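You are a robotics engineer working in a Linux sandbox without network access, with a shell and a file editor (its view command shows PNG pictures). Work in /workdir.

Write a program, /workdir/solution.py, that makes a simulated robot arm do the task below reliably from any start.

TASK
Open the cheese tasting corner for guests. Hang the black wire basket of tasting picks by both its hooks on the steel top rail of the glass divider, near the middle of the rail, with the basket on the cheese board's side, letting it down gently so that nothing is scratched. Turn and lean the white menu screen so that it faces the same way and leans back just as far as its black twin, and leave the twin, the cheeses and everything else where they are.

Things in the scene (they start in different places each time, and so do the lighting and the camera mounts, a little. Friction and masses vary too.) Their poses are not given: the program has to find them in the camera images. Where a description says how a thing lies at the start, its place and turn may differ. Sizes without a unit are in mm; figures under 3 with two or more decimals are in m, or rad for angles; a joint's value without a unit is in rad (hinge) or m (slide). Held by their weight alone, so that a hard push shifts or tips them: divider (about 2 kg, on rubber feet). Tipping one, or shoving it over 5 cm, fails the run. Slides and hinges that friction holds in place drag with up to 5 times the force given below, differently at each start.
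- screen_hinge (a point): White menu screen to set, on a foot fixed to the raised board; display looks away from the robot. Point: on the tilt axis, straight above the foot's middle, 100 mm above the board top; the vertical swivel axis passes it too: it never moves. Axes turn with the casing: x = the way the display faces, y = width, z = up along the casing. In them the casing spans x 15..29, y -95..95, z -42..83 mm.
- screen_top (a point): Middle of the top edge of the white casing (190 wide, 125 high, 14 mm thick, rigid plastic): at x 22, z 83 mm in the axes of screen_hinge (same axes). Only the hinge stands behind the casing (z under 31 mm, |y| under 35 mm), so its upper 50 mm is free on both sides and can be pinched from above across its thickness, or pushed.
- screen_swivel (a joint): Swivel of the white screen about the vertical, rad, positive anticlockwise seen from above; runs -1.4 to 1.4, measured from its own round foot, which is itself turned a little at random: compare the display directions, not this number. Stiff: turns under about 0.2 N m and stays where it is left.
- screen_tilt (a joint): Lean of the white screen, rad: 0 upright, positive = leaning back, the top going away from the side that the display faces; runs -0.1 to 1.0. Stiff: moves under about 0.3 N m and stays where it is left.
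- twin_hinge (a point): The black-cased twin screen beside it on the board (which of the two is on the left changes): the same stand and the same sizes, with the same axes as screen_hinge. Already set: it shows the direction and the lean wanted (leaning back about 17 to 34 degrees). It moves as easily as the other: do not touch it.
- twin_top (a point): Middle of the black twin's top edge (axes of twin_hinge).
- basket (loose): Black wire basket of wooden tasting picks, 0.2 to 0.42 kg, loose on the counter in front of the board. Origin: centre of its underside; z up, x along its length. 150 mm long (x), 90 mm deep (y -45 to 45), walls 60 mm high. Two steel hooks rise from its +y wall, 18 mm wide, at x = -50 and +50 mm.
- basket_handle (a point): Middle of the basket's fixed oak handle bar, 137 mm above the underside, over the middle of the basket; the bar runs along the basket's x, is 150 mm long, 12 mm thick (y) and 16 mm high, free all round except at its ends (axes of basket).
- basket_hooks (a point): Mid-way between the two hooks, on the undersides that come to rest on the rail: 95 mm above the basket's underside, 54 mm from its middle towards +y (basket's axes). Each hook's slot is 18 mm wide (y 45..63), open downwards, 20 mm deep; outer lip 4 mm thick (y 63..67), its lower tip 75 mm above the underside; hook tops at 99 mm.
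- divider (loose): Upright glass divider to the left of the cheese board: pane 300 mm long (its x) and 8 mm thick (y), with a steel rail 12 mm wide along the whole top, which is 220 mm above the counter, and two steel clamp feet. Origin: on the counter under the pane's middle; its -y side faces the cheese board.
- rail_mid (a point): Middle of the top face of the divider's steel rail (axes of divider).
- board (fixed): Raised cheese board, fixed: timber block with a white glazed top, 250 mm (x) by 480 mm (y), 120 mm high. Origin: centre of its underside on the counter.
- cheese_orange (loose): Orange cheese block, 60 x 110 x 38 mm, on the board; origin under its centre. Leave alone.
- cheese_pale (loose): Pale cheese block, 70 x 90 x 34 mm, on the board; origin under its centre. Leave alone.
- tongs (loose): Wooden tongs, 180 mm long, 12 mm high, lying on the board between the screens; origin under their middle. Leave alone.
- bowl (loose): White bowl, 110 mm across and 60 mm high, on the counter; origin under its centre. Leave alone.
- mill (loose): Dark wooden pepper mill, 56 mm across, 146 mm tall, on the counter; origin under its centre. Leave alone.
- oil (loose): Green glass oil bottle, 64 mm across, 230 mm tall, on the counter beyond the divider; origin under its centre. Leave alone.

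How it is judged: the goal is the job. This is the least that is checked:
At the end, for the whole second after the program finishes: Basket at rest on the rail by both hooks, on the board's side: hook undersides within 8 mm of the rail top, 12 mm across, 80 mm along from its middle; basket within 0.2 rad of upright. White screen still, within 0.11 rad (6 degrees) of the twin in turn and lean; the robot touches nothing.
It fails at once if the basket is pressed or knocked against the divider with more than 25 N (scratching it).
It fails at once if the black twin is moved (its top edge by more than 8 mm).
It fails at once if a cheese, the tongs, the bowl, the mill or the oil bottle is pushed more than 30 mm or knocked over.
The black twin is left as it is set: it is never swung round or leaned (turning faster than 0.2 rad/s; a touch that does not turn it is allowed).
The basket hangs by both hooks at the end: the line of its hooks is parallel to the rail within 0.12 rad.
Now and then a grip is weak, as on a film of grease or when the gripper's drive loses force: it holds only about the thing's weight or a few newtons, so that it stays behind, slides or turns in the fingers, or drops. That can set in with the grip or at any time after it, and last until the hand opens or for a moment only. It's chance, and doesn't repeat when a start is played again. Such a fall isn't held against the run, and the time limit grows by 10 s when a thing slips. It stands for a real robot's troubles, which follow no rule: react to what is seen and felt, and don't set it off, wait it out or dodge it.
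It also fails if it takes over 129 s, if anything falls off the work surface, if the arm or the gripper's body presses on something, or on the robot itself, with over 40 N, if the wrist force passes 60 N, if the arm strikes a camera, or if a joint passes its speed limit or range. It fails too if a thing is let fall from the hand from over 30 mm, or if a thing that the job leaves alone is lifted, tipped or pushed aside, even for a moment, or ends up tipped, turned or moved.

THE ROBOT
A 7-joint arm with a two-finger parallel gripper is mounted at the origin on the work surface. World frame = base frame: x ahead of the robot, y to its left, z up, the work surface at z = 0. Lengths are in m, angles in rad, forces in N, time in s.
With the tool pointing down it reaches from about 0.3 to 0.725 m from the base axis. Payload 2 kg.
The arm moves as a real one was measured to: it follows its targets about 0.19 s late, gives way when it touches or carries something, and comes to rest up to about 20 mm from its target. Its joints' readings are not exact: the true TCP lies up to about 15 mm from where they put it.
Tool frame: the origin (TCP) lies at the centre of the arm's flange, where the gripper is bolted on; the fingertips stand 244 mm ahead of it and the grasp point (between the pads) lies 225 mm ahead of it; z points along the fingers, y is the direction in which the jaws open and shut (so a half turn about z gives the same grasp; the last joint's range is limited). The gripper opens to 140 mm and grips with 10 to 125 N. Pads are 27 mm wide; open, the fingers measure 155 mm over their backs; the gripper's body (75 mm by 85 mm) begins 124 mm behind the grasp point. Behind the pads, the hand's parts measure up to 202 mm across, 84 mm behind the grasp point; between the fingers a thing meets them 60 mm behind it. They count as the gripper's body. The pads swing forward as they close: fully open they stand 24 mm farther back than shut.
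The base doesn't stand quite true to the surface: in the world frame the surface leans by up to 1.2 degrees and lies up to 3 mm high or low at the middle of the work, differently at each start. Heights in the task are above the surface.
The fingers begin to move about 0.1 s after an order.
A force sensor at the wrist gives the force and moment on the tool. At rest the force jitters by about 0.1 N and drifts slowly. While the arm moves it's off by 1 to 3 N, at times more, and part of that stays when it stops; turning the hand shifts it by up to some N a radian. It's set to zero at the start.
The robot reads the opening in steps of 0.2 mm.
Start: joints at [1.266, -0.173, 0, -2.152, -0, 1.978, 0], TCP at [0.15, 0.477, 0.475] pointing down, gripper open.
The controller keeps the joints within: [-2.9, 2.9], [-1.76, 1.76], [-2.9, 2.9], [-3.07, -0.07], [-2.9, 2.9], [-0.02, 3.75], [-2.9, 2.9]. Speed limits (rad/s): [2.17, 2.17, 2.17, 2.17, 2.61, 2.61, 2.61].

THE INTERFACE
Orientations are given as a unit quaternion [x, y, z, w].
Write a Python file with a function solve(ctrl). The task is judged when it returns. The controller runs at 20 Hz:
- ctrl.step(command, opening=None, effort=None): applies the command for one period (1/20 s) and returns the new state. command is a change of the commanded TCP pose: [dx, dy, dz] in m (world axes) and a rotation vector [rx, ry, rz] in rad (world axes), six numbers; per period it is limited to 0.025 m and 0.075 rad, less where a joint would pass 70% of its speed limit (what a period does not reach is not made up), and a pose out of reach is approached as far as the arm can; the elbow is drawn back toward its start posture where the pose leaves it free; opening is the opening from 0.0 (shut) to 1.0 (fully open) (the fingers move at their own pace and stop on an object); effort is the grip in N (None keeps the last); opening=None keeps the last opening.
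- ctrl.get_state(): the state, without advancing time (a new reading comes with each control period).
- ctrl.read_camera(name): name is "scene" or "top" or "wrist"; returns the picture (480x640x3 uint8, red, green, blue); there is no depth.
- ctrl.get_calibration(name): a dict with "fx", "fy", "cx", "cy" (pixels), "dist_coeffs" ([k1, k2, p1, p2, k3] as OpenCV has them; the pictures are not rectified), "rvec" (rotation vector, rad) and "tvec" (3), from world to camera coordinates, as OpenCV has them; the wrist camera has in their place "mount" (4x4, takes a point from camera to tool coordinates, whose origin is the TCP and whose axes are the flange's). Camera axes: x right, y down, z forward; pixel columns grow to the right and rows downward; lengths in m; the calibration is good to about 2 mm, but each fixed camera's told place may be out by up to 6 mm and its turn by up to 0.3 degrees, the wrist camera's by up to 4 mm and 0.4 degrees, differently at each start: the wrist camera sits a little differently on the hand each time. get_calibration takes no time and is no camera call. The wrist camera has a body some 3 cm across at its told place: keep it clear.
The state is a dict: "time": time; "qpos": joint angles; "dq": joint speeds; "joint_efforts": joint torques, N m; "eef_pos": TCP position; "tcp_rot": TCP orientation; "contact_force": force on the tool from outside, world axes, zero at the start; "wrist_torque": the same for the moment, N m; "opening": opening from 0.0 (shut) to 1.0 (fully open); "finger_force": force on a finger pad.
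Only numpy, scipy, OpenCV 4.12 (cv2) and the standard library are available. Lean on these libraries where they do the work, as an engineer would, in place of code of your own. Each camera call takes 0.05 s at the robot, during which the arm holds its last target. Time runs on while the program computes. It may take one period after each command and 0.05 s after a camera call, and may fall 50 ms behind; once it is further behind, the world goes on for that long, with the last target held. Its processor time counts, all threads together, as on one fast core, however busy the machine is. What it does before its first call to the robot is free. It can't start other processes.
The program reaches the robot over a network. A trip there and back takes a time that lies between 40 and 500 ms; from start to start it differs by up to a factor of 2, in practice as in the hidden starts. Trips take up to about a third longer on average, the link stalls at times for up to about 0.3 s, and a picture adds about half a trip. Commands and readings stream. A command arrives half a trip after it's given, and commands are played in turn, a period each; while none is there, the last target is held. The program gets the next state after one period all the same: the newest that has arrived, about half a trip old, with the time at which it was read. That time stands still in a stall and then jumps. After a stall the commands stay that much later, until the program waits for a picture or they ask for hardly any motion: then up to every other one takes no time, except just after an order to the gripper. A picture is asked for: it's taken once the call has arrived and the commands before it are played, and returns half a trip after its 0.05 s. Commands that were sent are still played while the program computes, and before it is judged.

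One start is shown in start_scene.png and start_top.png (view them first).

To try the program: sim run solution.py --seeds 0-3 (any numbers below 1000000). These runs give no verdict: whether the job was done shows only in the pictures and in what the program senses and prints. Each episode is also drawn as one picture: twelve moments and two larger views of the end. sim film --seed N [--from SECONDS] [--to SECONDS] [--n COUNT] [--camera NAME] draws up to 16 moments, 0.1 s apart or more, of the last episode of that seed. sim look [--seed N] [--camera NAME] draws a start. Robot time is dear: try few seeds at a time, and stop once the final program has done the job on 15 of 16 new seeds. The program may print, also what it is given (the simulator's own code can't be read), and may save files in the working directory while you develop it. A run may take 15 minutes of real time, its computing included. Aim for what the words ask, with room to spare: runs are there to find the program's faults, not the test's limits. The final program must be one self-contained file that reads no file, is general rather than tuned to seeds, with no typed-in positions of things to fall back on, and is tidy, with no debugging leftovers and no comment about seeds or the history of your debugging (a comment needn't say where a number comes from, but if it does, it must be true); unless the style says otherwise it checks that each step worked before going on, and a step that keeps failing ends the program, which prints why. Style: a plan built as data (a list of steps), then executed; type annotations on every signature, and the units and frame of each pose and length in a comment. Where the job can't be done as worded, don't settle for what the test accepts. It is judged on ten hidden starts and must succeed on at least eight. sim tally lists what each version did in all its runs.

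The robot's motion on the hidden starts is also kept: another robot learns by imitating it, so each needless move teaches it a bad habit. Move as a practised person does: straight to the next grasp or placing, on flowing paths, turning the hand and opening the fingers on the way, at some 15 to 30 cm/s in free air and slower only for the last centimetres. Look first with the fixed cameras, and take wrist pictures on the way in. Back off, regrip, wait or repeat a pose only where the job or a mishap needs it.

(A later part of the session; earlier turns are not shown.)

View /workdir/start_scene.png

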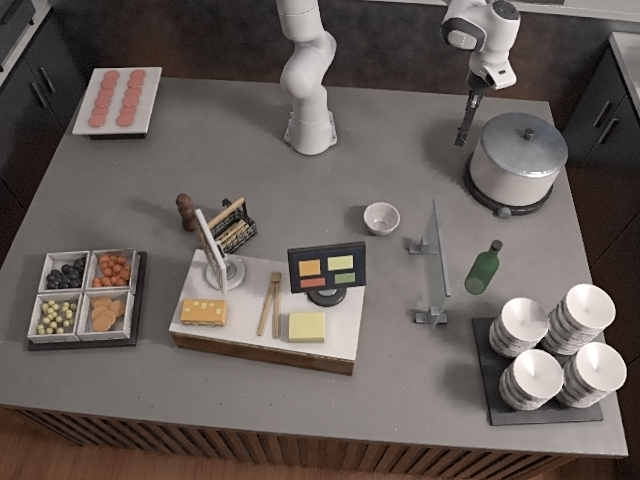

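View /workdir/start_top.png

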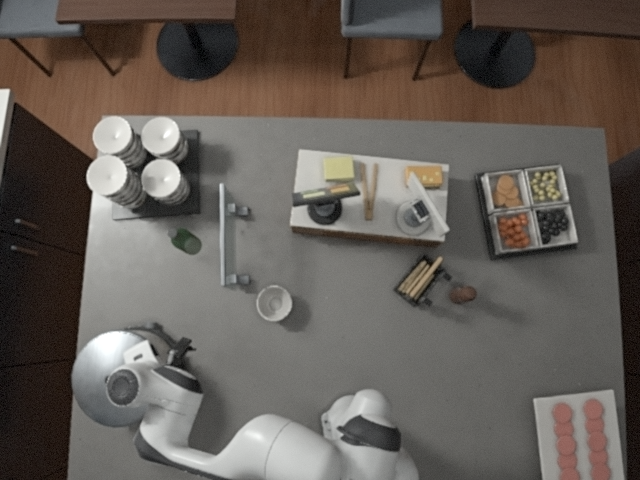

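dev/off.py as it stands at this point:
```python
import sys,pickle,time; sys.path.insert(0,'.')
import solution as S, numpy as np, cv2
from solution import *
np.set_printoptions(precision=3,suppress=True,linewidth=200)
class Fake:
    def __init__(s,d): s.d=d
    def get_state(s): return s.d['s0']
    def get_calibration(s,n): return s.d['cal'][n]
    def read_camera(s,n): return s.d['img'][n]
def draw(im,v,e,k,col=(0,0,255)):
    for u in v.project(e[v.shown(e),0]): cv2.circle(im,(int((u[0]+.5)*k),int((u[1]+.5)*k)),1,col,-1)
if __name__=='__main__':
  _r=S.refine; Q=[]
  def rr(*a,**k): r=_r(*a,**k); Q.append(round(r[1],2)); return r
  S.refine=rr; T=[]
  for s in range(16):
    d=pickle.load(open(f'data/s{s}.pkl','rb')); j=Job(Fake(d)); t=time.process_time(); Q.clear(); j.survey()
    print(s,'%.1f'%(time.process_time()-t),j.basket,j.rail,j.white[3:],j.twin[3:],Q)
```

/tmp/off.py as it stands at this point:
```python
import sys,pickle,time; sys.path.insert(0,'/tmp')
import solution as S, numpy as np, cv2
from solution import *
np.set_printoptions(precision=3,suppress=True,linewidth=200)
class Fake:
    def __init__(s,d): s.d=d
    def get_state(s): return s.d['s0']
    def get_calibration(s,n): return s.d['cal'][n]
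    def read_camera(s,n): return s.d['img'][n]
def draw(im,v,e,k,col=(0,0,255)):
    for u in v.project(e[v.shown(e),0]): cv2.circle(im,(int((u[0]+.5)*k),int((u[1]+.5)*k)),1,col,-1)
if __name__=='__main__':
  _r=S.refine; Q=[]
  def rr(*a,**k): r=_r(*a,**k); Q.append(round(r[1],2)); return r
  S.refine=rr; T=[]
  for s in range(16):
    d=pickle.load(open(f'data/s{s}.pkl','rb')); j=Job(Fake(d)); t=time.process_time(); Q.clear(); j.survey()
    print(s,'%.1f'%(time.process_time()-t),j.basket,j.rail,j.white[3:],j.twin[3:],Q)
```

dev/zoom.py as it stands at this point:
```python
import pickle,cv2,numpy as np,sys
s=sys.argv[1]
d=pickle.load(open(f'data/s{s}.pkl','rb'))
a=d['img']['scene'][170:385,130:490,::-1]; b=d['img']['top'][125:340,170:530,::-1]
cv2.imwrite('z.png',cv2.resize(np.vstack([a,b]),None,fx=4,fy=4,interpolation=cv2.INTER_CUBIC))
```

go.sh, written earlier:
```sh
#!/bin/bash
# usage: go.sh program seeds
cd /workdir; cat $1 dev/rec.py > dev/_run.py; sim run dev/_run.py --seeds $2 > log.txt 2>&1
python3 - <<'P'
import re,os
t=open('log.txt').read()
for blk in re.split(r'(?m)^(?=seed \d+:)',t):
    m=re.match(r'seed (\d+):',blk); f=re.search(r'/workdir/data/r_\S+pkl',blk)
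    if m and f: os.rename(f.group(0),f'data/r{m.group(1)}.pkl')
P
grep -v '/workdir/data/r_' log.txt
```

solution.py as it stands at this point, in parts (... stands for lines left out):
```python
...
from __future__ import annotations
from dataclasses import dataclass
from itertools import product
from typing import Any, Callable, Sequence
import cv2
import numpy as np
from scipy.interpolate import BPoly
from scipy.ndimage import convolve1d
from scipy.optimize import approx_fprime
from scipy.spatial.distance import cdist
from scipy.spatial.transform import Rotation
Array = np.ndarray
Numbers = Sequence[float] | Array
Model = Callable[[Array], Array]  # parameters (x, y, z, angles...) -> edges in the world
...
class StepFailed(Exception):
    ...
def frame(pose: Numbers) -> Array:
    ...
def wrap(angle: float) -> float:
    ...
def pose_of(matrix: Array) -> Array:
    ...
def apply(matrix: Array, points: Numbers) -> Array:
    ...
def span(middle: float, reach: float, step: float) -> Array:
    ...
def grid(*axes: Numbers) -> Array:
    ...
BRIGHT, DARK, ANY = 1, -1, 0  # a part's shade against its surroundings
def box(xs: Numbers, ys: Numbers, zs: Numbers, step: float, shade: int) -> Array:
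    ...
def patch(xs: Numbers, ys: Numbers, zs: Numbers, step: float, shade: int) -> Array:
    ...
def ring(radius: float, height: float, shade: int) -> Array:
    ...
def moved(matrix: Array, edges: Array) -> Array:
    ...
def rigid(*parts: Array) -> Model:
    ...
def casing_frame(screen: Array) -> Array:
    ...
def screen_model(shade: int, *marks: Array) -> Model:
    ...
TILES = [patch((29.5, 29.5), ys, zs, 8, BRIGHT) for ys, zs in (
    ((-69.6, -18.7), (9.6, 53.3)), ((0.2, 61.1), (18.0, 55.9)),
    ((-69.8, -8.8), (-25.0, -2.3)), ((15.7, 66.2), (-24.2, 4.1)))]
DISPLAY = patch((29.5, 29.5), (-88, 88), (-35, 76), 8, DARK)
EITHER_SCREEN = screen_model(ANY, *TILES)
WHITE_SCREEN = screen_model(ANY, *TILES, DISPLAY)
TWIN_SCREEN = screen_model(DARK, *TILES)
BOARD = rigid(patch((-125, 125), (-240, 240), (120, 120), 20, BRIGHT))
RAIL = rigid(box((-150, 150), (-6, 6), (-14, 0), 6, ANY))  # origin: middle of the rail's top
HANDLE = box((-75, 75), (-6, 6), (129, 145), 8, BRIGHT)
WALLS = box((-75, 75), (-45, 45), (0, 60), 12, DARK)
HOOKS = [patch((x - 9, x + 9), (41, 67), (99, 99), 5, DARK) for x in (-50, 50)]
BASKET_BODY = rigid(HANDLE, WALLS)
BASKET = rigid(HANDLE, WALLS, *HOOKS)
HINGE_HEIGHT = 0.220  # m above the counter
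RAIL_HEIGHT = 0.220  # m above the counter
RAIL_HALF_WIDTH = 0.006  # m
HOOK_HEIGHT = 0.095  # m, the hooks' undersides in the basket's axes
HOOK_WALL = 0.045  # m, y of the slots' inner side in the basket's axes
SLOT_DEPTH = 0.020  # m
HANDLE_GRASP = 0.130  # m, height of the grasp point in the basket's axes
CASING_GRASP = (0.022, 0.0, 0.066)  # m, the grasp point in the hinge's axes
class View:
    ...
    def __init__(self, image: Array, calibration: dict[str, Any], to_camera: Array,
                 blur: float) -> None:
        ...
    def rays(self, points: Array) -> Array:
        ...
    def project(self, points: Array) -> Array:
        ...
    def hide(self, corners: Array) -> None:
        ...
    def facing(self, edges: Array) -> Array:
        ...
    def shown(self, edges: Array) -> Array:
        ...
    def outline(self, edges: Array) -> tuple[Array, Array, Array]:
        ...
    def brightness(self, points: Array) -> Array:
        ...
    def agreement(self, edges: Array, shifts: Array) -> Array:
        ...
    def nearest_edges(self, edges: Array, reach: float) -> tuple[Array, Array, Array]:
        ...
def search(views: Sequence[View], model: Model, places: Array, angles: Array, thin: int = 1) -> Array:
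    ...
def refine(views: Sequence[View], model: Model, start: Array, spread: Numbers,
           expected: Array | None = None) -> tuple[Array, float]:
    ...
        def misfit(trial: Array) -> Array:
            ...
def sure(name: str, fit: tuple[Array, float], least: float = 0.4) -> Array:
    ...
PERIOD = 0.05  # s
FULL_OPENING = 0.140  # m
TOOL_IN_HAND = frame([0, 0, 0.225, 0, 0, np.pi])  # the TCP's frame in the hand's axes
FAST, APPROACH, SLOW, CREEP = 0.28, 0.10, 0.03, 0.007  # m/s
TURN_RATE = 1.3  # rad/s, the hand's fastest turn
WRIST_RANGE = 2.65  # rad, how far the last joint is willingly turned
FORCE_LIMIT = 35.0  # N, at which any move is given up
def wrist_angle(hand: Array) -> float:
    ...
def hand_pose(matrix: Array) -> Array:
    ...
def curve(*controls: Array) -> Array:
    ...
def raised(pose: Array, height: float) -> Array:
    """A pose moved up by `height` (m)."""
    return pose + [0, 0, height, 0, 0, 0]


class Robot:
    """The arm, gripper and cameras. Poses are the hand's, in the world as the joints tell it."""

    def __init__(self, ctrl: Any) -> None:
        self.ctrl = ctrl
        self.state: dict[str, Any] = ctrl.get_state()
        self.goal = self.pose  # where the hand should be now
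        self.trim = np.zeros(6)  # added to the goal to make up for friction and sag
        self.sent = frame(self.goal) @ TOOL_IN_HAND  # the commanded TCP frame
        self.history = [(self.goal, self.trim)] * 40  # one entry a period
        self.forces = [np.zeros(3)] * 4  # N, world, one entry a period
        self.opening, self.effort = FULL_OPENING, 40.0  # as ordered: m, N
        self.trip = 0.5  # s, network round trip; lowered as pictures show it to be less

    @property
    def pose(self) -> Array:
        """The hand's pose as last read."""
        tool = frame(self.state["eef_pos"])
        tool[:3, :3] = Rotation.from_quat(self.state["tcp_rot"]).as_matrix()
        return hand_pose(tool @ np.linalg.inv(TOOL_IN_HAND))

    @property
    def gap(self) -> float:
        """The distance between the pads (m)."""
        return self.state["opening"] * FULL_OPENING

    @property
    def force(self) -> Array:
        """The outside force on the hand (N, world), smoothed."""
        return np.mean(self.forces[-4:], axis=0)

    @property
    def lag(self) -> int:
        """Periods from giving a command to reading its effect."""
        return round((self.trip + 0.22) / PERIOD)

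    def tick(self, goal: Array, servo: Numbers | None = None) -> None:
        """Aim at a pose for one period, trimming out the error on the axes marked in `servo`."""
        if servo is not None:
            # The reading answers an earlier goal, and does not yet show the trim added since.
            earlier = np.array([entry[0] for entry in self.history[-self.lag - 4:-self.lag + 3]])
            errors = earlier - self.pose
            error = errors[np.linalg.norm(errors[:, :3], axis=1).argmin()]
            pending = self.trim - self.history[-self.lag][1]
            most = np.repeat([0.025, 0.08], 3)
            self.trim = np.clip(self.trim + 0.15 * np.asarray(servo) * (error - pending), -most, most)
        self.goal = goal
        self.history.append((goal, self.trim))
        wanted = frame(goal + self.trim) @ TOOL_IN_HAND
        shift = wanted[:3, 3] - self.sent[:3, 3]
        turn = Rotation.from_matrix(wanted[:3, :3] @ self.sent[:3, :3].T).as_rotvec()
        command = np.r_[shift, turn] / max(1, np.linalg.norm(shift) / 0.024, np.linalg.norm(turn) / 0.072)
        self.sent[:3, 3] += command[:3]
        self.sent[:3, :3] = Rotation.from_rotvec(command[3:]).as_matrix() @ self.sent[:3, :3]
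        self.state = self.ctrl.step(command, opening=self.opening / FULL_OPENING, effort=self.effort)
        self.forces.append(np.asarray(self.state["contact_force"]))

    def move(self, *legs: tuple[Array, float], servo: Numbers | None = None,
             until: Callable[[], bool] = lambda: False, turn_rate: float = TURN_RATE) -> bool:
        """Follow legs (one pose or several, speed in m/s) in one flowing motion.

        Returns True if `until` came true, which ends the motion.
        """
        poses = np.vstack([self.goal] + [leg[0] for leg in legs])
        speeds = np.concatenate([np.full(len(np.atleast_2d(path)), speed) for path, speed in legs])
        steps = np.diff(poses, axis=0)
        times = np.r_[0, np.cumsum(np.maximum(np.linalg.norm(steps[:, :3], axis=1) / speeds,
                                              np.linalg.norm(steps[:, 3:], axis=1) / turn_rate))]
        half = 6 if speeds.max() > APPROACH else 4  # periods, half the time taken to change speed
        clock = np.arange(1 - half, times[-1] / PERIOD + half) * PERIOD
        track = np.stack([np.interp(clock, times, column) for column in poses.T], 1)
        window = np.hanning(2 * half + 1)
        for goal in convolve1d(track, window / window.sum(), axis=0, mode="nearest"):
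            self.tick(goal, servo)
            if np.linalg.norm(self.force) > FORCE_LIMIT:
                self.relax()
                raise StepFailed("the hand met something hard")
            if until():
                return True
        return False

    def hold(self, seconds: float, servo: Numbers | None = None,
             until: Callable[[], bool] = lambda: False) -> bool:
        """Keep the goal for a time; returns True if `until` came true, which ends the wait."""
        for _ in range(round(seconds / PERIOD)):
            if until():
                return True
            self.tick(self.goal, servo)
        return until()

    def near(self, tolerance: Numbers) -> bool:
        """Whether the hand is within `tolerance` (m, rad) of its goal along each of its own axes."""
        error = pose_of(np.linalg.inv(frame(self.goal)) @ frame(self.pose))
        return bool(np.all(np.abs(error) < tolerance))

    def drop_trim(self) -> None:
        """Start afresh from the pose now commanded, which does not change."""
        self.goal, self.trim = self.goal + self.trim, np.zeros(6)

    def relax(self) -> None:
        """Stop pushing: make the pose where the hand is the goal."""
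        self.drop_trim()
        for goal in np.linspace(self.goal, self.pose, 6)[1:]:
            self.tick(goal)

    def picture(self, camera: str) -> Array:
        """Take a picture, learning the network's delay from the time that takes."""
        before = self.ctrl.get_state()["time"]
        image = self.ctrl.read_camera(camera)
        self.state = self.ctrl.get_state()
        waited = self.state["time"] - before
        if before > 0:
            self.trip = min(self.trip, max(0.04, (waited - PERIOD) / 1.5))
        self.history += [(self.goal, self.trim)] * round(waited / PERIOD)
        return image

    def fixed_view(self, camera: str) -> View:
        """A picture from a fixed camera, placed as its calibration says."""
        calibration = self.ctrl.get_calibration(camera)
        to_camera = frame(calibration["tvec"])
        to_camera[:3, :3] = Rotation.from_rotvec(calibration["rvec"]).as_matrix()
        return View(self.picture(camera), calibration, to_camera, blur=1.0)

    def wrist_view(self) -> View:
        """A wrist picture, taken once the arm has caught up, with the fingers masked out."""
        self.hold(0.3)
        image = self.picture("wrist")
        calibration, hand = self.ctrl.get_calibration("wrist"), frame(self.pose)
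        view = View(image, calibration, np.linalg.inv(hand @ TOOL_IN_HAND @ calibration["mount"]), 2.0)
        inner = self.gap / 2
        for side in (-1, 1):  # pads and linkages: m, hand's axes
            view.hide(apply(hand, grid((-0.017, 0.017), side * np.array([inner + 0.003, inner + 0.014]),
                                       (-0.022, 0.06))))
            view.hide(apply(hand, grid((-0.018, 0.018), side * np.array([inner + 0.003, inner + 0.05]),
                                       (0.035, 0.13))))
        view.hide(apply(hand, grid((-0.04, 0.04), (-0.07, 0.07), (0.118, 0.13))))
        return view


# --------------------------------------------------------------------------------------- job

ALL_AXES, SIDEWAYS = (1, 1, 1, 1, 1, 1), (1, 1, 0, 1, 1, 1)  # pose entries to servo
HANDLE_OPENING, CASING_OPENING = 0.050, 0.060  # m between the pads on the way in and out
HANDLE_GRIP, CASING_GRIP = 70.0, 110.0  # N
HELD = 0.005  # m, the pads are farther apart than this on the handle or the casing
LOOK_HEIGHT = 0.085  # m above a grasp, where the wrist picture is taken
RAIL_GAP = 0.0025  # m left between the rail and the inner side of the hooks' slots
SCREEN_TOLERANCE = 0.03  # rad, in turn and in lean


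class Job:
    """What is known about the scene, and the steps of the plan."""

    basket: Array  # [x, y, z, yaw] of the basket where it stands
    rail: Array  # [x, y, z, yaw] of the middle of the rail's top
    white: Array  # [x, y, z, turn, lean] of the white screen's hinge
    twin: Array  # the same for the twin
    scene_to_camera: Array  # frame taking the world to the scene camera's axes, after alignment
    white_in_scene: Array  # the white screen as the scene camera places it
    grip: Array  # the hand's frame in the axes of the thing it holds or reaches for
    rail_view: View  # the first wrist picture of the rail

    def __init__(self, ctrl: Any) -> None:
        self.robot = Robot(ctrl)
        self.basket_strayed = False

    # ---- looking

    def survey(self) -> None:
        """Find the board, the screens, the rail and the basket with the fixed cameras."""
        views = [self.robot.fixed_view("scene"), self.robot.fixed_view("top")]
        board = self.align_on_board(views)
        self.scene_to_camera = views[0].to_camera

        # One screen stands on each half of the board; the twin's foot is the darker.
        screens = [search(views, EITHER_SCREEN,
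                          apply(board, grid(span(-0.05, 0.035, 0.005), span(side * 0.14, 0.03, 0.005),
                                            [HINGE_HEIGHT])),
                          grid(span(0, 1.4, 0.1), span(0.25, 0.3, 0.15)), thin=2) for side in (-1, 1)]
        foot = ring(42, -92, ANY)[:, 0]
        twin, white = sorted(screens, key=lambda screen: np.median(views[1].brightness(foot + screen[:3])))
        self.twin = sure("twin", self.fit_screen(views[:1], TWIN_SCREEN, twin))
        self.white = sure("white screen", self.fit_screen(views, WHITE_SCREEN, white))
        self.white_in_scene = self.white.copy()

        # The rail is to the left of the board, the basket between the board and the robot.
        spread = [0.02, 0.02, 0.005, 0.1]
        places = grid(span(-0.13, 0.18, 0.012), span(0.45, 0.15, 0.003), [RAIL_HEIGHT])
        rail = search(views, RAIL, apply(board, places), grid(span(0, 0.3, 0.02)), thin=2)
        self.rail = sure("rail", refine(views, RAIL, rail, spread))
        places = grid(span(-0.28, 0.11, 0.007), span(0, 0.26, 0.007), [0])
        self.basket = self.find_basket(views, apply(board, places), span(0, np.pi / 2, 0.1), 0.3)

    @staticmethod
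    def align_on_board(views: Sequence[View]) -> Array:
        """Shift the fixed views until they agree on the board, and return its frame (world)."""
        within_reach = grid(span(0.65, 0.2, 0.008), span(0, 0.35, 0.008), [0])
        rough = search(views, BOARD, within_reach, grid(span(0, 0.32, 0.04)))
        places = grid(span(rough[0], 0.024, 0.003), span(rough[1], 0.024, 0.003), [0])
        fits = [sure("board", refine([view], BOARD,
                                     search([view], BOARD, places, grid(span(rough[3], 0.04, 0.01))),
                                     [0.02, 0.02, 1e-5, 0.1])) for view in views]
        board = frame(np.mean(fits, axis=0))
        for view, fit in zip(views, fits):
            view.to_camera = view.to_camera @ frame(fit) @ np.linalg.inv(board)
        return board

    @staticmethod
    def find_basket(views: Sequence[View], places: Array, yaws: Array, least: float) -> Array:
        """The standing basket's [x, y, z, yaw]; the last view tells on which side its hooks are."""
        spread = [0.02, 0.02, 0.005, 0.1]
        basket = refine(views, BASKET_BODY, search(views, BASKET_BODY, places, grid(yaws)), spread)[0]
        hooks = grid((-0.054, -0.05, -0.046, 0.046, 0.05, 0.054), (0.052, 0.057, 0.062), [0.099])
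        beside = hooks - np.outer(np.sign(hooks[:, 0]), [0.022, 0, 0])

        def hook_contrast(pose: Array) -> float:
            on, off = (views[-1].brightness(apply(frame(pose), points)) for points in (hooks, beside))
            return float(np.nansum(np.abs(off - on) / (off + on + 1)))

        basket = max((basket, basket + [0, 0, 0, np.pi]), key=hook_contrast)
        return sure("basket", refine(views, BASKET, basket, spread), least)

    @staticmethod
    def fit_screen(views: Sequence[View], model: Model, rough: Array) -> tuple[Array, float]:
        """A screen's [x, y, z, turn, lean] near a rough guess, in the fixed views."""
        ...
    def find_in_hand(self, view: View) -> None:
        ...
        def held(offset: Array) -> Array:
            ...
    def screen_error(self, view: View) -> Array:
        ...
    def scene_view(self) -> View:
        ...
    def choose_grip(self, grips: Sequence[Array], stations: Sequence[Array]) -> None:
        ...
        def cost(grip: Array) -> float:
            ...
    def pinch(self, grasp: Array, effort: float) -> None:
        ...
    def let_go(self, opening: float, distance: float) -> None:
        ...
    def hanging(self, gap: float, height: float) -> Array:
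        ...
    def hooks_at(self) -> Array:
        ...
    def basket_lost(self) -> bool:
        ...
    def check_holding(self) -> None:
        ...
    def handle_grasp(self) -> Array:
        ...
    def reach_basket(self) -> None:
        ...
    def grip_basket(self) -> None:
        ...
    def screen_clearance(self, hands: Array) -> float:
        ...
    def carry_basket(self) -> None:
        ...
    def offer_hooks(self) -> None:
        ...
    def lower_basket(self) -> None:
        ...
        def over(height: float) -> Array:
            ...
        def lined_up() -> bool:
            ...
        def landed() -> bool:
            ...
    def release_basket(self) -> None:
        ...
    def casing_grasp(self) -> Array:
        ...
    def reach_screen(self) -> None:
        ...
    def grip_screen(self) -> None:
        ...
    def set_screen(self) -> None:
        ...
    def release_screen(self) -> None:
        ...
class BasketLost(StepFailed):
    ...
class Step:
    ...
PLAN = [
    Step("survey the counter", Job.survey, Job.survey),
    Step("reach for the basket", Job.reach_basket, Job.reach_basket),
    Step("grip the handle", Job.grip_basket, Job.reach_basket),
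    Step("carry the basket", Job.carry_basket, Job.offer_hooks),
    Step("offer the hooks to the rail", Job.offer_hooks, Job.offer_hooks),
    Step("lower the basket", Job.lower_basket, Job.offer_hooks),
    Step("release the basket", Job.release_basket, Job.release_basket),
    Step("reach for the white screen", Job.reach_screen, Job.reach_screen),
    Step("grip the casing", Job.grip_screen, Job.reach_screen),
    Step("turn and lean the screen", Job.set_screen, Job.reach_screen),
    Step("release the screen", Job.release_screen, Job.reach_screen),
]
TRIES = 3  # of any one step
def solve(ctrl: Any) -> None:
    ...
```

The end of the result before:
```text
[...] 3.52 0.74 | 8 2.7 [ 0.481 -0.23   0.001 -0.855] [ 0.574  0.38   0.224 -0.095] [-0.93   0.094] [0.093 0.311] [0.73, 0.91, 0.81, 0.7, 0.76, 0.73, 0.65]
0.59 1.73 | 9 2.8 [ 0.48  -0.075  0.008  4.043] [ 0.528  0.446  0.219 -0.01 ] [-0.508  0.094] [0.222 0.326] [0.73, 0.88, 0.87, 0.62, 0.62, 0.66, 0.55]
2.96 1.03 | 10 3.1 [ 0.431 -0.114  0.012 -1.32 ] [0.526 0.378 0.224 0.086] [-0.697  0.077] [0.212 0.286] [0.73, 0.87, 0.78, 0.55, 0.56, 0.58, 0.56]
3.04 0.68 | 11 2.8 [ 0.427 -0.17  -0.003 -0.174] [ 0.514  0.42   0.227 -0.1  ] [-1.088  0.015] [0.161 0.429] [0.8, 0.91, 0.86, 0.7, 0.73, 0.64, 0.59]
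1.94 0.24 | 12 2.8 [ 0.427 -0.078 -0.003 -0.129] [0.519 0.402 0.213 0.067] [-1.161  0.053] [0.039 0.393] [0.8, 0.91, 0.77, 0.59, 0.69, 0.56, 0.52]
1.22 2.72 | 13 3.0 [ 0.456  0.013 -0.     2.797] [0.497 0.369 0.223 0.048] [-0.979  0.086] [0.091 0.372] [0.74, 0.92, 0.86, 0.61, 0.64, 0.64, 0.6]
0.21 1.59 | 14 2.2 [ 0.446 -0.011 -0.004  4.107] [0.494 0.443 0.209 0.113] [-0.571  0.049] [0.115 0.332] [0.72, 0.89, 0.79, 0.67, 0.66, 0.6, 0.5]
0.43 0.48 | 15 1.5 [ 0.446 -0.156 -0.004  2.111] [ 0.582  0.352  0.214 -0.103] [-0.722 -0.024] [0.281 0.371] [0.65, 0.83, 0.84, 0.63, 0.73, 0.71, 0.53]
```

```bash
cd /workdir; python3 - <<'E'
s=open('solution.py').read()
def rep(a,b):
    global s
    assert s.count(a)==1,(s.count(a),a); s=s.replace(a,b)
rep('''        self.white_in_scene = self.white.copy()
''','''        self.white_in_scene = self.white.copy()
        for view, screen in product(views, (self.white, self.twin)):
            view.hide(apply(casing_frame(screen), grid((0.011, 0.033), (-0.099, 0.099), (-0.046, 0.087))))
''')
rep('''        hooks = grid((-0.054, -0.05, -0.046, 0.046, 0.05, 0.054), (0.052, 0.057, 0.062), [0.099])
''','''        across = (-0.054, -0.05, -0.046, 0.046, 0.05, 0.054)
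        hooks = np.vstack([grid(across, (0.050, 0.056, 0.062), [0.099]), grid(across, [0.043], (0.075, 0.085, 0.095))])
''')
rep('''            on, off = (views[-1].brightness(apply(frame(pose), points)) for points in (hooks, beside))
            return float(np.nansum(np.abs(off - on) / (off + on + 1)))
''','''            on, off = (np.concatenate([view.brightness(apply(frame(pose), points)) for view in views])
                       for points in (hooks, beside))
            return float(np.nansum((off - on) / (off + on + 1)))
''')
rep("; the last view tells on which side its hooks are.",". Its hooks' side is where they darken the pictures.")
open('solution.py','w').write(s)
E
sed 's/^        basket = max((basket, basket/        print(round(hook_contrast(basket),2),round(hook_contrast(basket+[0,0,0,np.pi]),2),end=" | ")\n&/' solution.py > /tmp/solution.py;  OMP_NUM_THREADS=1 python3 /tmp/off.py | cut -c1-70; python3 dev/zoom.py 15
```

View /workdir/z.png

```text
0.3 9.62 | 0 3.2 [0.427 0.04  0.004 3.17 ] [ 0.55   0.388  0.221 -0.09
0.5 -2.96 | 1 2.6 [ 0.444  0.046  0.008 -1.472] [0.59  0.394 0.218 0.0
-0.52 4.61 | 2 2.8 [ 0.484  0.056 -0.002  3.356] [0.543 0.403 0.215 0.
7.62 -2.71 | 3 2.6 [ 0.452 -0.16  -0.007 -1.005] [0.574 0.424 0.219 0.
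-0.8 7.46 | 4 2.6 [ 0.44  -0.021  0.008  3.474] [0.501 0.394 0.231 0.1
5.87 19.18 | 5 2.6 [ 0.392 -0.182  0.001  2.539] [ 0.48   0.295  0.213
1.11 14.99 | 6 2.5 [ 0.451 -0.17   0.003  2.571] [ 0.539  0.422  0.219
6.36 -2.26 | 7 2.8 [ 0.449 -0.104 -0.001 -0.831] [ 0.546  0.324  0.216
5.35 -1.04 | 8 2.3 [ 0.481 -0.228  0.002 -0.858] [ 0.574  0.38   0.224
0.5 -3.71 | 9 2.3 [ 0.48  -0.075  0.008  0.893] [ 0.528  0.446  0.219 
7.56 -1.09 | 10 2.5 [ 0.431 -0.114  0.011 -1.321] [0.526 0.378 0.224 0
1.18 -2.27 | 11 2.7 [ 0.427 -0.17  -0.002 -0.173] [ 0.514  0.42   0.22
1.92 -0.54 | 12 2.5 [ 0.427 -0.078 -0.003 -0.129] [0.519 0.402 0.213 0
0.22 14.51 | 13 2.5 [ 0.456  0.013 -0.     2.797] [0.497 0.369 0.223 0
0.06 0.56 | 14 2.3 [ 0.446 -0.011 -0.004  4.105] [0.494 0.443 0.209 0.
4.58 -1.04 | 15 2.7 [ 0.446 -0.157 -0.003 -1.039] [ 0.582  0.352  0.21
```

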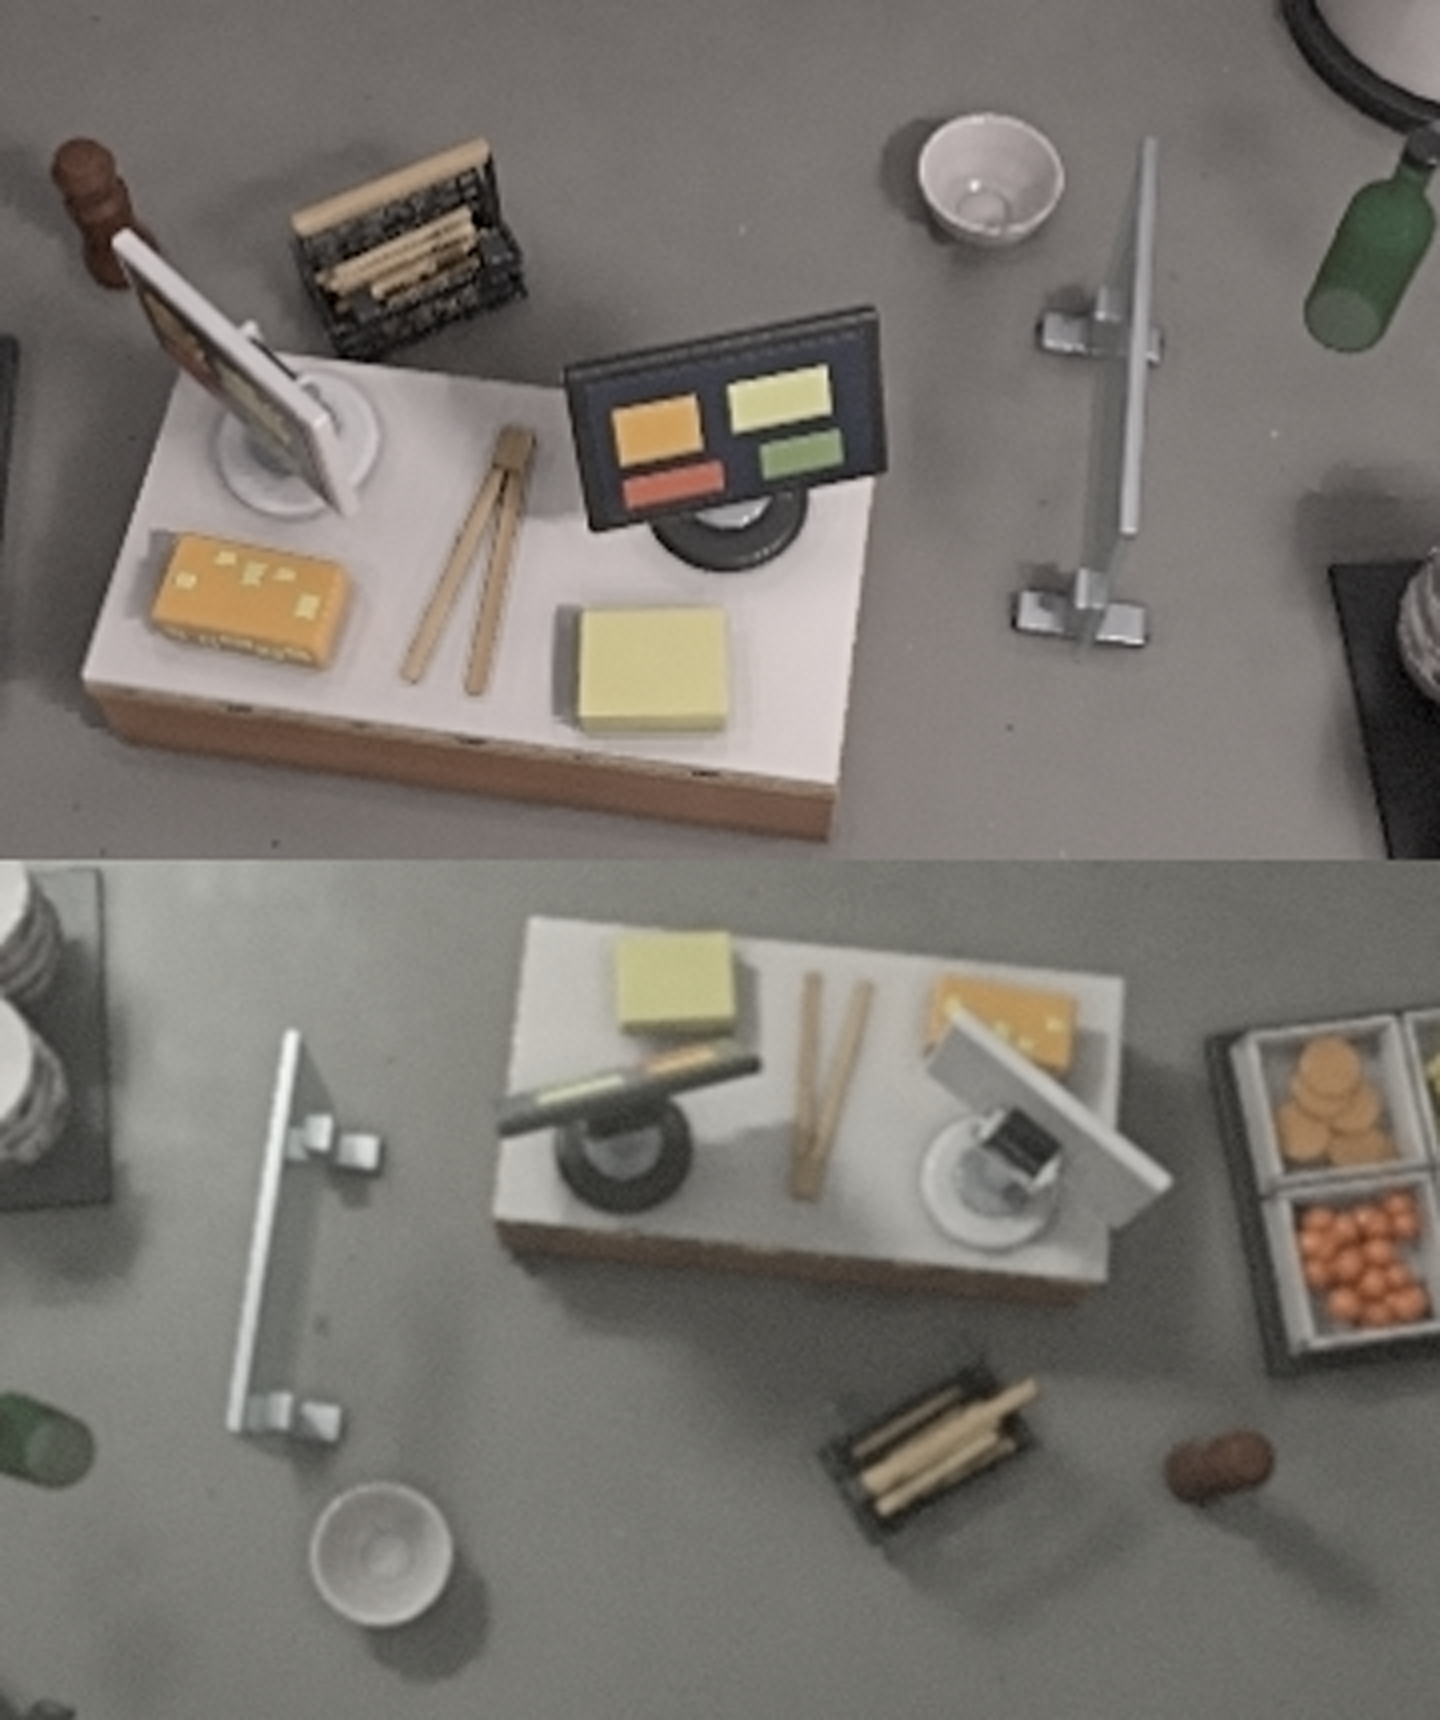

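```bash
cd /workdir; python3 - <<'E'
s=open('solution.py').read()
a=s.index('        spread = [0.02, 0.02, 0.005, 0.1]\n        basket = refine'); b=s.index('    @staticmethod\n    def fit_screen')
s=s[:a]+'''        rough = search(views, BASKET_BODY, places, grid(yaws))
        basket = sure("basket", refine(views, BASKET_BODY, rough, [0.02, 0.02, 0.005, 0.1]), least)
        for view in views:  # the hooks show only against the bare counter
            view.hide(apply(frame(basket), np.vstack([grid((-0.078, 0.078), (-0.048, 0.048), (0, 0.062)),
                                                      grid((-0.078, 0.078), (-0.009, 0.009), [0.148])])))
        across = (-0.054, -0.05, -0.046, 0.046, 0.05, 0.054)  # m, basket's axes
        hooks = np.vstack([grid(across, (0.046, 0.051, 0.056, 0.061), [0.099]), grid(across, [0.043], (0.08, 0.09))])
        beside = hooks - np.outer(np.sign(hooks[:, 0]), [0.022, 0, 0])

        def hook_evidence(pose: Array) -> float:
            on, off = (np.concatenate([view.brightness(apply(frame(pose), points)) for view in views])
                       for points in (hooks, beside))
            return float(np.nansum(np.minimum(np.abs(off - on) / (off + on + 1), 0.12) - 0.03))

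        return max((basket, basket + [0, 0, 0, np.pi]), key=hook_evidence)

'''+s[b:]
s=s.replace("Its hooks' side is where they darken the pictures.","Both sides are searched for its hooks.")
open('solution.py','w').write(s)
E
sed 's/^        return max((basket, basket/        print(round(hook_evidence(basket),2),round(hook_evidence(basket+[0,0,0,np.pi]),2),end=" | ")\n&/' solution.py > /tmp/solution.py;  OMP_NUM_THREADS=1 python3 /tmp/off.py | cut -c1-70
cat >> dev/rec.py <<'E'
NOTES=[]
_refine=refine
def refine(views,model,start,spread,expected=None):
    r=_refine(views,model,start,spread,expected); e=model(r[0])
    NOTES.append((r[0],r[1],start,[(v.uid,v.project(e[v.shown(e),0]),v.to_camera.copy()) for v in views])); return r
_vi=View.__init__; _cnt=[0]
def _init(s,*a,**k): _vi(s,*a,**k); s.uid=_cnt[0]; _cnt[0]+=1
View.__init__=_init
_ha=Job.hooks_at; _lb=Job.release_basket
def _rel(j):
    print('   hooks',(j.hooks_at()*1e3).round(1),'F',j.robot.force.round(1),'trip',round(j.robot.trip,2)); _lb(j)
Job.release_basket=_rel
PLAN[:]=[Step(s.name,_rel,_rel) if s.action is _lb else s for s in PLAN]
E
cat > dev/ov.py <<'E'
import pickle,sys,numpy as np,cv2
np.set_printoptions(precision=4,suppress=True,linewidth=220)
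rows=[]
for seed in sys.argv[1:]:
  d=pickle.load(open(f'data/r{seed}.pkl','rb')); I=[]
  for n,im,*_ in d['pics']:
    c=d['cal'][n]; K=np.array([[c['fx'],0,c['cx']],[0,c['fy'],c['cy']],[0,0,1]])
    I.append(cv2.resize(cv2.undistort(im,K,c['dist_coeffs'])[...,::-1],None,fx=2,fy=2,interpolation=cv2.INTER_CUBIC))
  for p,q,st,vs in d['notes']:
    print([v[0] for v in vs],p,round(q,2),'moved',p-st)
    for uid,px,_ in vs:
        for u in px: cv2.circle(I[uid],(int(u[0]*2+1),int(u[1]*2+1)),1,(0,0,255),-1)
  T=[(im[0:720,320:960] if d['pics'][i][0]=='wrist' else im[160:880,280:920]) for i,im in enumerate(I) if i>1]
  rows+=T
while len(rows)%3: rows.append(np.zeros_like(rows[0]))
cv2.imwrite('m1.png',np.vstack([np.hstack(rows[i:i+3]) for i in range(0,len(rows),3)]))
E
dev/go.sh solution.py 3; python3 dev/ov.py 3
```

View /workdir/m1.png

```text
-0.73 2.43 | 0 1.7 [0.427 0.04  0.004 3.169] [ 0.55   0.388  0.221 -0.
0.85 -0.33 | 1 2.6 [ 0.444  0.047  0.008 -1.469] [0.59  0.394 0.218 0.
-0.64 1.73 | 2 2.3 [0.483 0.056 0.002 3.349] [0.543 0.403 0.215 0.05 ]
1.62 -0.5 | 3 1.3 [ 0.452 -0.16  -0.007 -1.002] [0.574 0.424 0.219 0.0
-0.69 3.13 | 4 1.5 [ 0.439 -0.022  0.009  3.465] [0.501 0.394 0.231 0.
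-0.01 4.5 | 5 2.3 [ 0.391 -0.181  0.002  2.535] [ 0.48   0.295  0.213 
-0.13 4.14 | 6 1.5 [ 0.45  -0.169  0.004  2.566] [ 0.539  0.422  0.219
1.62 -0.46 | 7 1.6 [ 0.449 -0.103 -0.001 -0.826] [ 0.546  0.324  0.216
1.08 0.63 | 8 1.6 [ 0.481 -0.228  0.002 -0.857] [ 0.574  0.38   0.224 
-0.96 1.02 | 9 1.5 [ 0.48  -0.075  0.008  4.042] [ 0.528  0.446  0.219
1.26 0.11 | 10 1.3 [ 0.431 -0.112  0.011 -1.309] [0.526 0.378 0.224 0.
0.0 0.09 | 11 1.7 [ 0.427 -0.169  0.001  2.975] [ 0.514  0.42   0.227 
0.05 -0.7 | 12 1.5 [ 0.427 -0.078 -0.002 -0.13 ] [0.519 0.402 0.213 0.
0.37 3.93 | 13 1.3 [0.455 0.013 0.    2.79 ] [0.497 0.369 0.223 0.048]
-0.85 1.29 | 14 1.3 [ 0.446 -0.01  -0.004  4.105] [0.494 0.443 0.209 0
-0.13 -0.23 | 15 1.3 [ 0.446 -0.156 -0.003 -1.032] [ 0.582  0.352  0.2
seed 3: ran (63.78 s, 2.38 s of it while the program computed)
  peaks (forces smoothed over 0.04 s; joint_speed as a share of its limit): {'wrist_N': 7.21, 'joint_speed': 0.54}
  printed:
      1.3 s  done: survey the counter
      7.0 s  done: reach for the basket
     10.0 s  done: grip the handle
     11.4 s  failed to carry the basket: the basket slipped out of the fingers
     15.7 s  done: reach for the basket
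     18.5 s  done: grip the handle
     22.0 s  done: carry the basket
     25.3 s  done: offer the hooks to the rail
     36.7 s  failed to lower the basket: the hooks stopped -25 mm from the rail's top
     40.1 s  done: offer the hooks to the rail
     47.4 s  done: lower the basket
       hooks [-2.9 -3.7  4.2 -3.9  5.6  0. ] F [-1.6 -5.3 -0.2] trip 0.45
     48.1 s  done: release the basket
     52.1 s  done: reach for the white screen
     54.7 s  done: grip the casing
     59.5 s  done: turn and lean the screen
    white screen against its twin: turn +0.019 rad, lean -0.004 rad
     62.1 s  done: release the screen
seed 3 drawn, picture: /workdir/pics/film_18_3.png
1 run
[0] [ 0.6937 -0.0406 -0.      0.0198] 0.74 moved [ 0.0007 -0.0006 -0.     -0.0002]
[1] [ 0.6931 -0.0449  0.      0.0156] 0.89 moved [0.0001 0.0011 0.     0.0056]
[0] [ 0.63   -0.186   0.219   0.3423  0.3515] 0.78 moved [-0.0009 -0.0001 -0.001   0.0123  0.0015]
[0, 1] [ 0.6366  0.0916  0.2206 -0.8336  0.0983] 0.6 moved [ 0.0006  0.0003  0.0006 -0.0036 -0.0017]
[0, 1] [0.5742 0.4235 0.2194 0.0351] 0.66 moved [-0.005   0.0002 -0.0006 -0.0049]
[0, 1] [ 0.4517 -0.1599 -0.0065 -1.0024] 0.82 moved [ 0.0013 -0.0009 -0.0065 -0.0024]
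[2] [ 0.4521 -0.1653 -0.0276 -1.0158] 0.63 moved [ 0.0004  0.0006 -0.0091 -0.0134]
[3] [ 0.4522 -0.1666 -0.0123 -1.0143] 0.65 moved [ 0.0021 -0.0053  0.0153  0.0057]
[4] [ 0.4515 -0.1647 -0.0294 -1.0105] 0.64 moved [-0.0007  0.0019 -0.0051  0.0038]
[5] [-0.0001 -0.0001 -0.0112  0.0002  0.028   0.008 ] 0.59 moved [ 0.003  -0.      0.0088  0.0002 -0.012   0.008 ]
[5] [0.5849 0.4187 0.217  0.0283] 0.72 moved [-0.0015  0.0007 -0.0023 -0.0068]
[6] [-0.0003 -0.0002 -0.0103  0.0035  0.0281  0.0061] 0.54 moved [ 0.0032 -0.      0.0096  0.0035 -0.0119  0.0061]
[5, 6] [0.5878 0.4185 0.2185 0.0259] 0.63 moved [ 0.0029 -0.0002  0.0014 -0.0024]
[7] [-0.0001  0.0007 -0.0113  0.001   0.0274 -0.0352] 0.56 moved [ 0.003   0.0002  0.0087  0.001  -0.0126 -0.0352]
[7] [0.5889 0.4197 0.214  0.0224] 0.61 moved [ 0.0011  0.0012 -0.0044 -0.0035]
[8] [-0.0002  0.0001 -0.0042 -0.0013  0.0262 -0.0008] 0.59 moved [ 0.0035  0.0006  0.0106 -0.0013 -0.0138 -0.0008]
[7, 8] [0.5935 0.4233 0.1966 0.0207] 0.54 moved [ 0.0046  0.0036 -0.0175 -0.0017]
[9] [0.6471 0.0876 0.2259 0.3613 0.3477] 0.69 moved [ 0.0015 -0.001   0.0052  1.1949  0.2494]
[10] [0.6334 0.0906 0.2185 0.3812 0.2551] 0.79 moved [ 0.0008  0.001  -0.0015 -0.0031  0.0303]
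[11] [0.6329 0.0906 0.2183 0.363  0.343 ] 0.78 moved [ 0.0002 -0.001  -0.0017  0.0087 -0.0019]
[12] [0.6328 0.0906 0.2183 0.3613 0.3477] 0.81 moved [ 0.0002 -0.001  -0.0017  0.007   0.0028]
```

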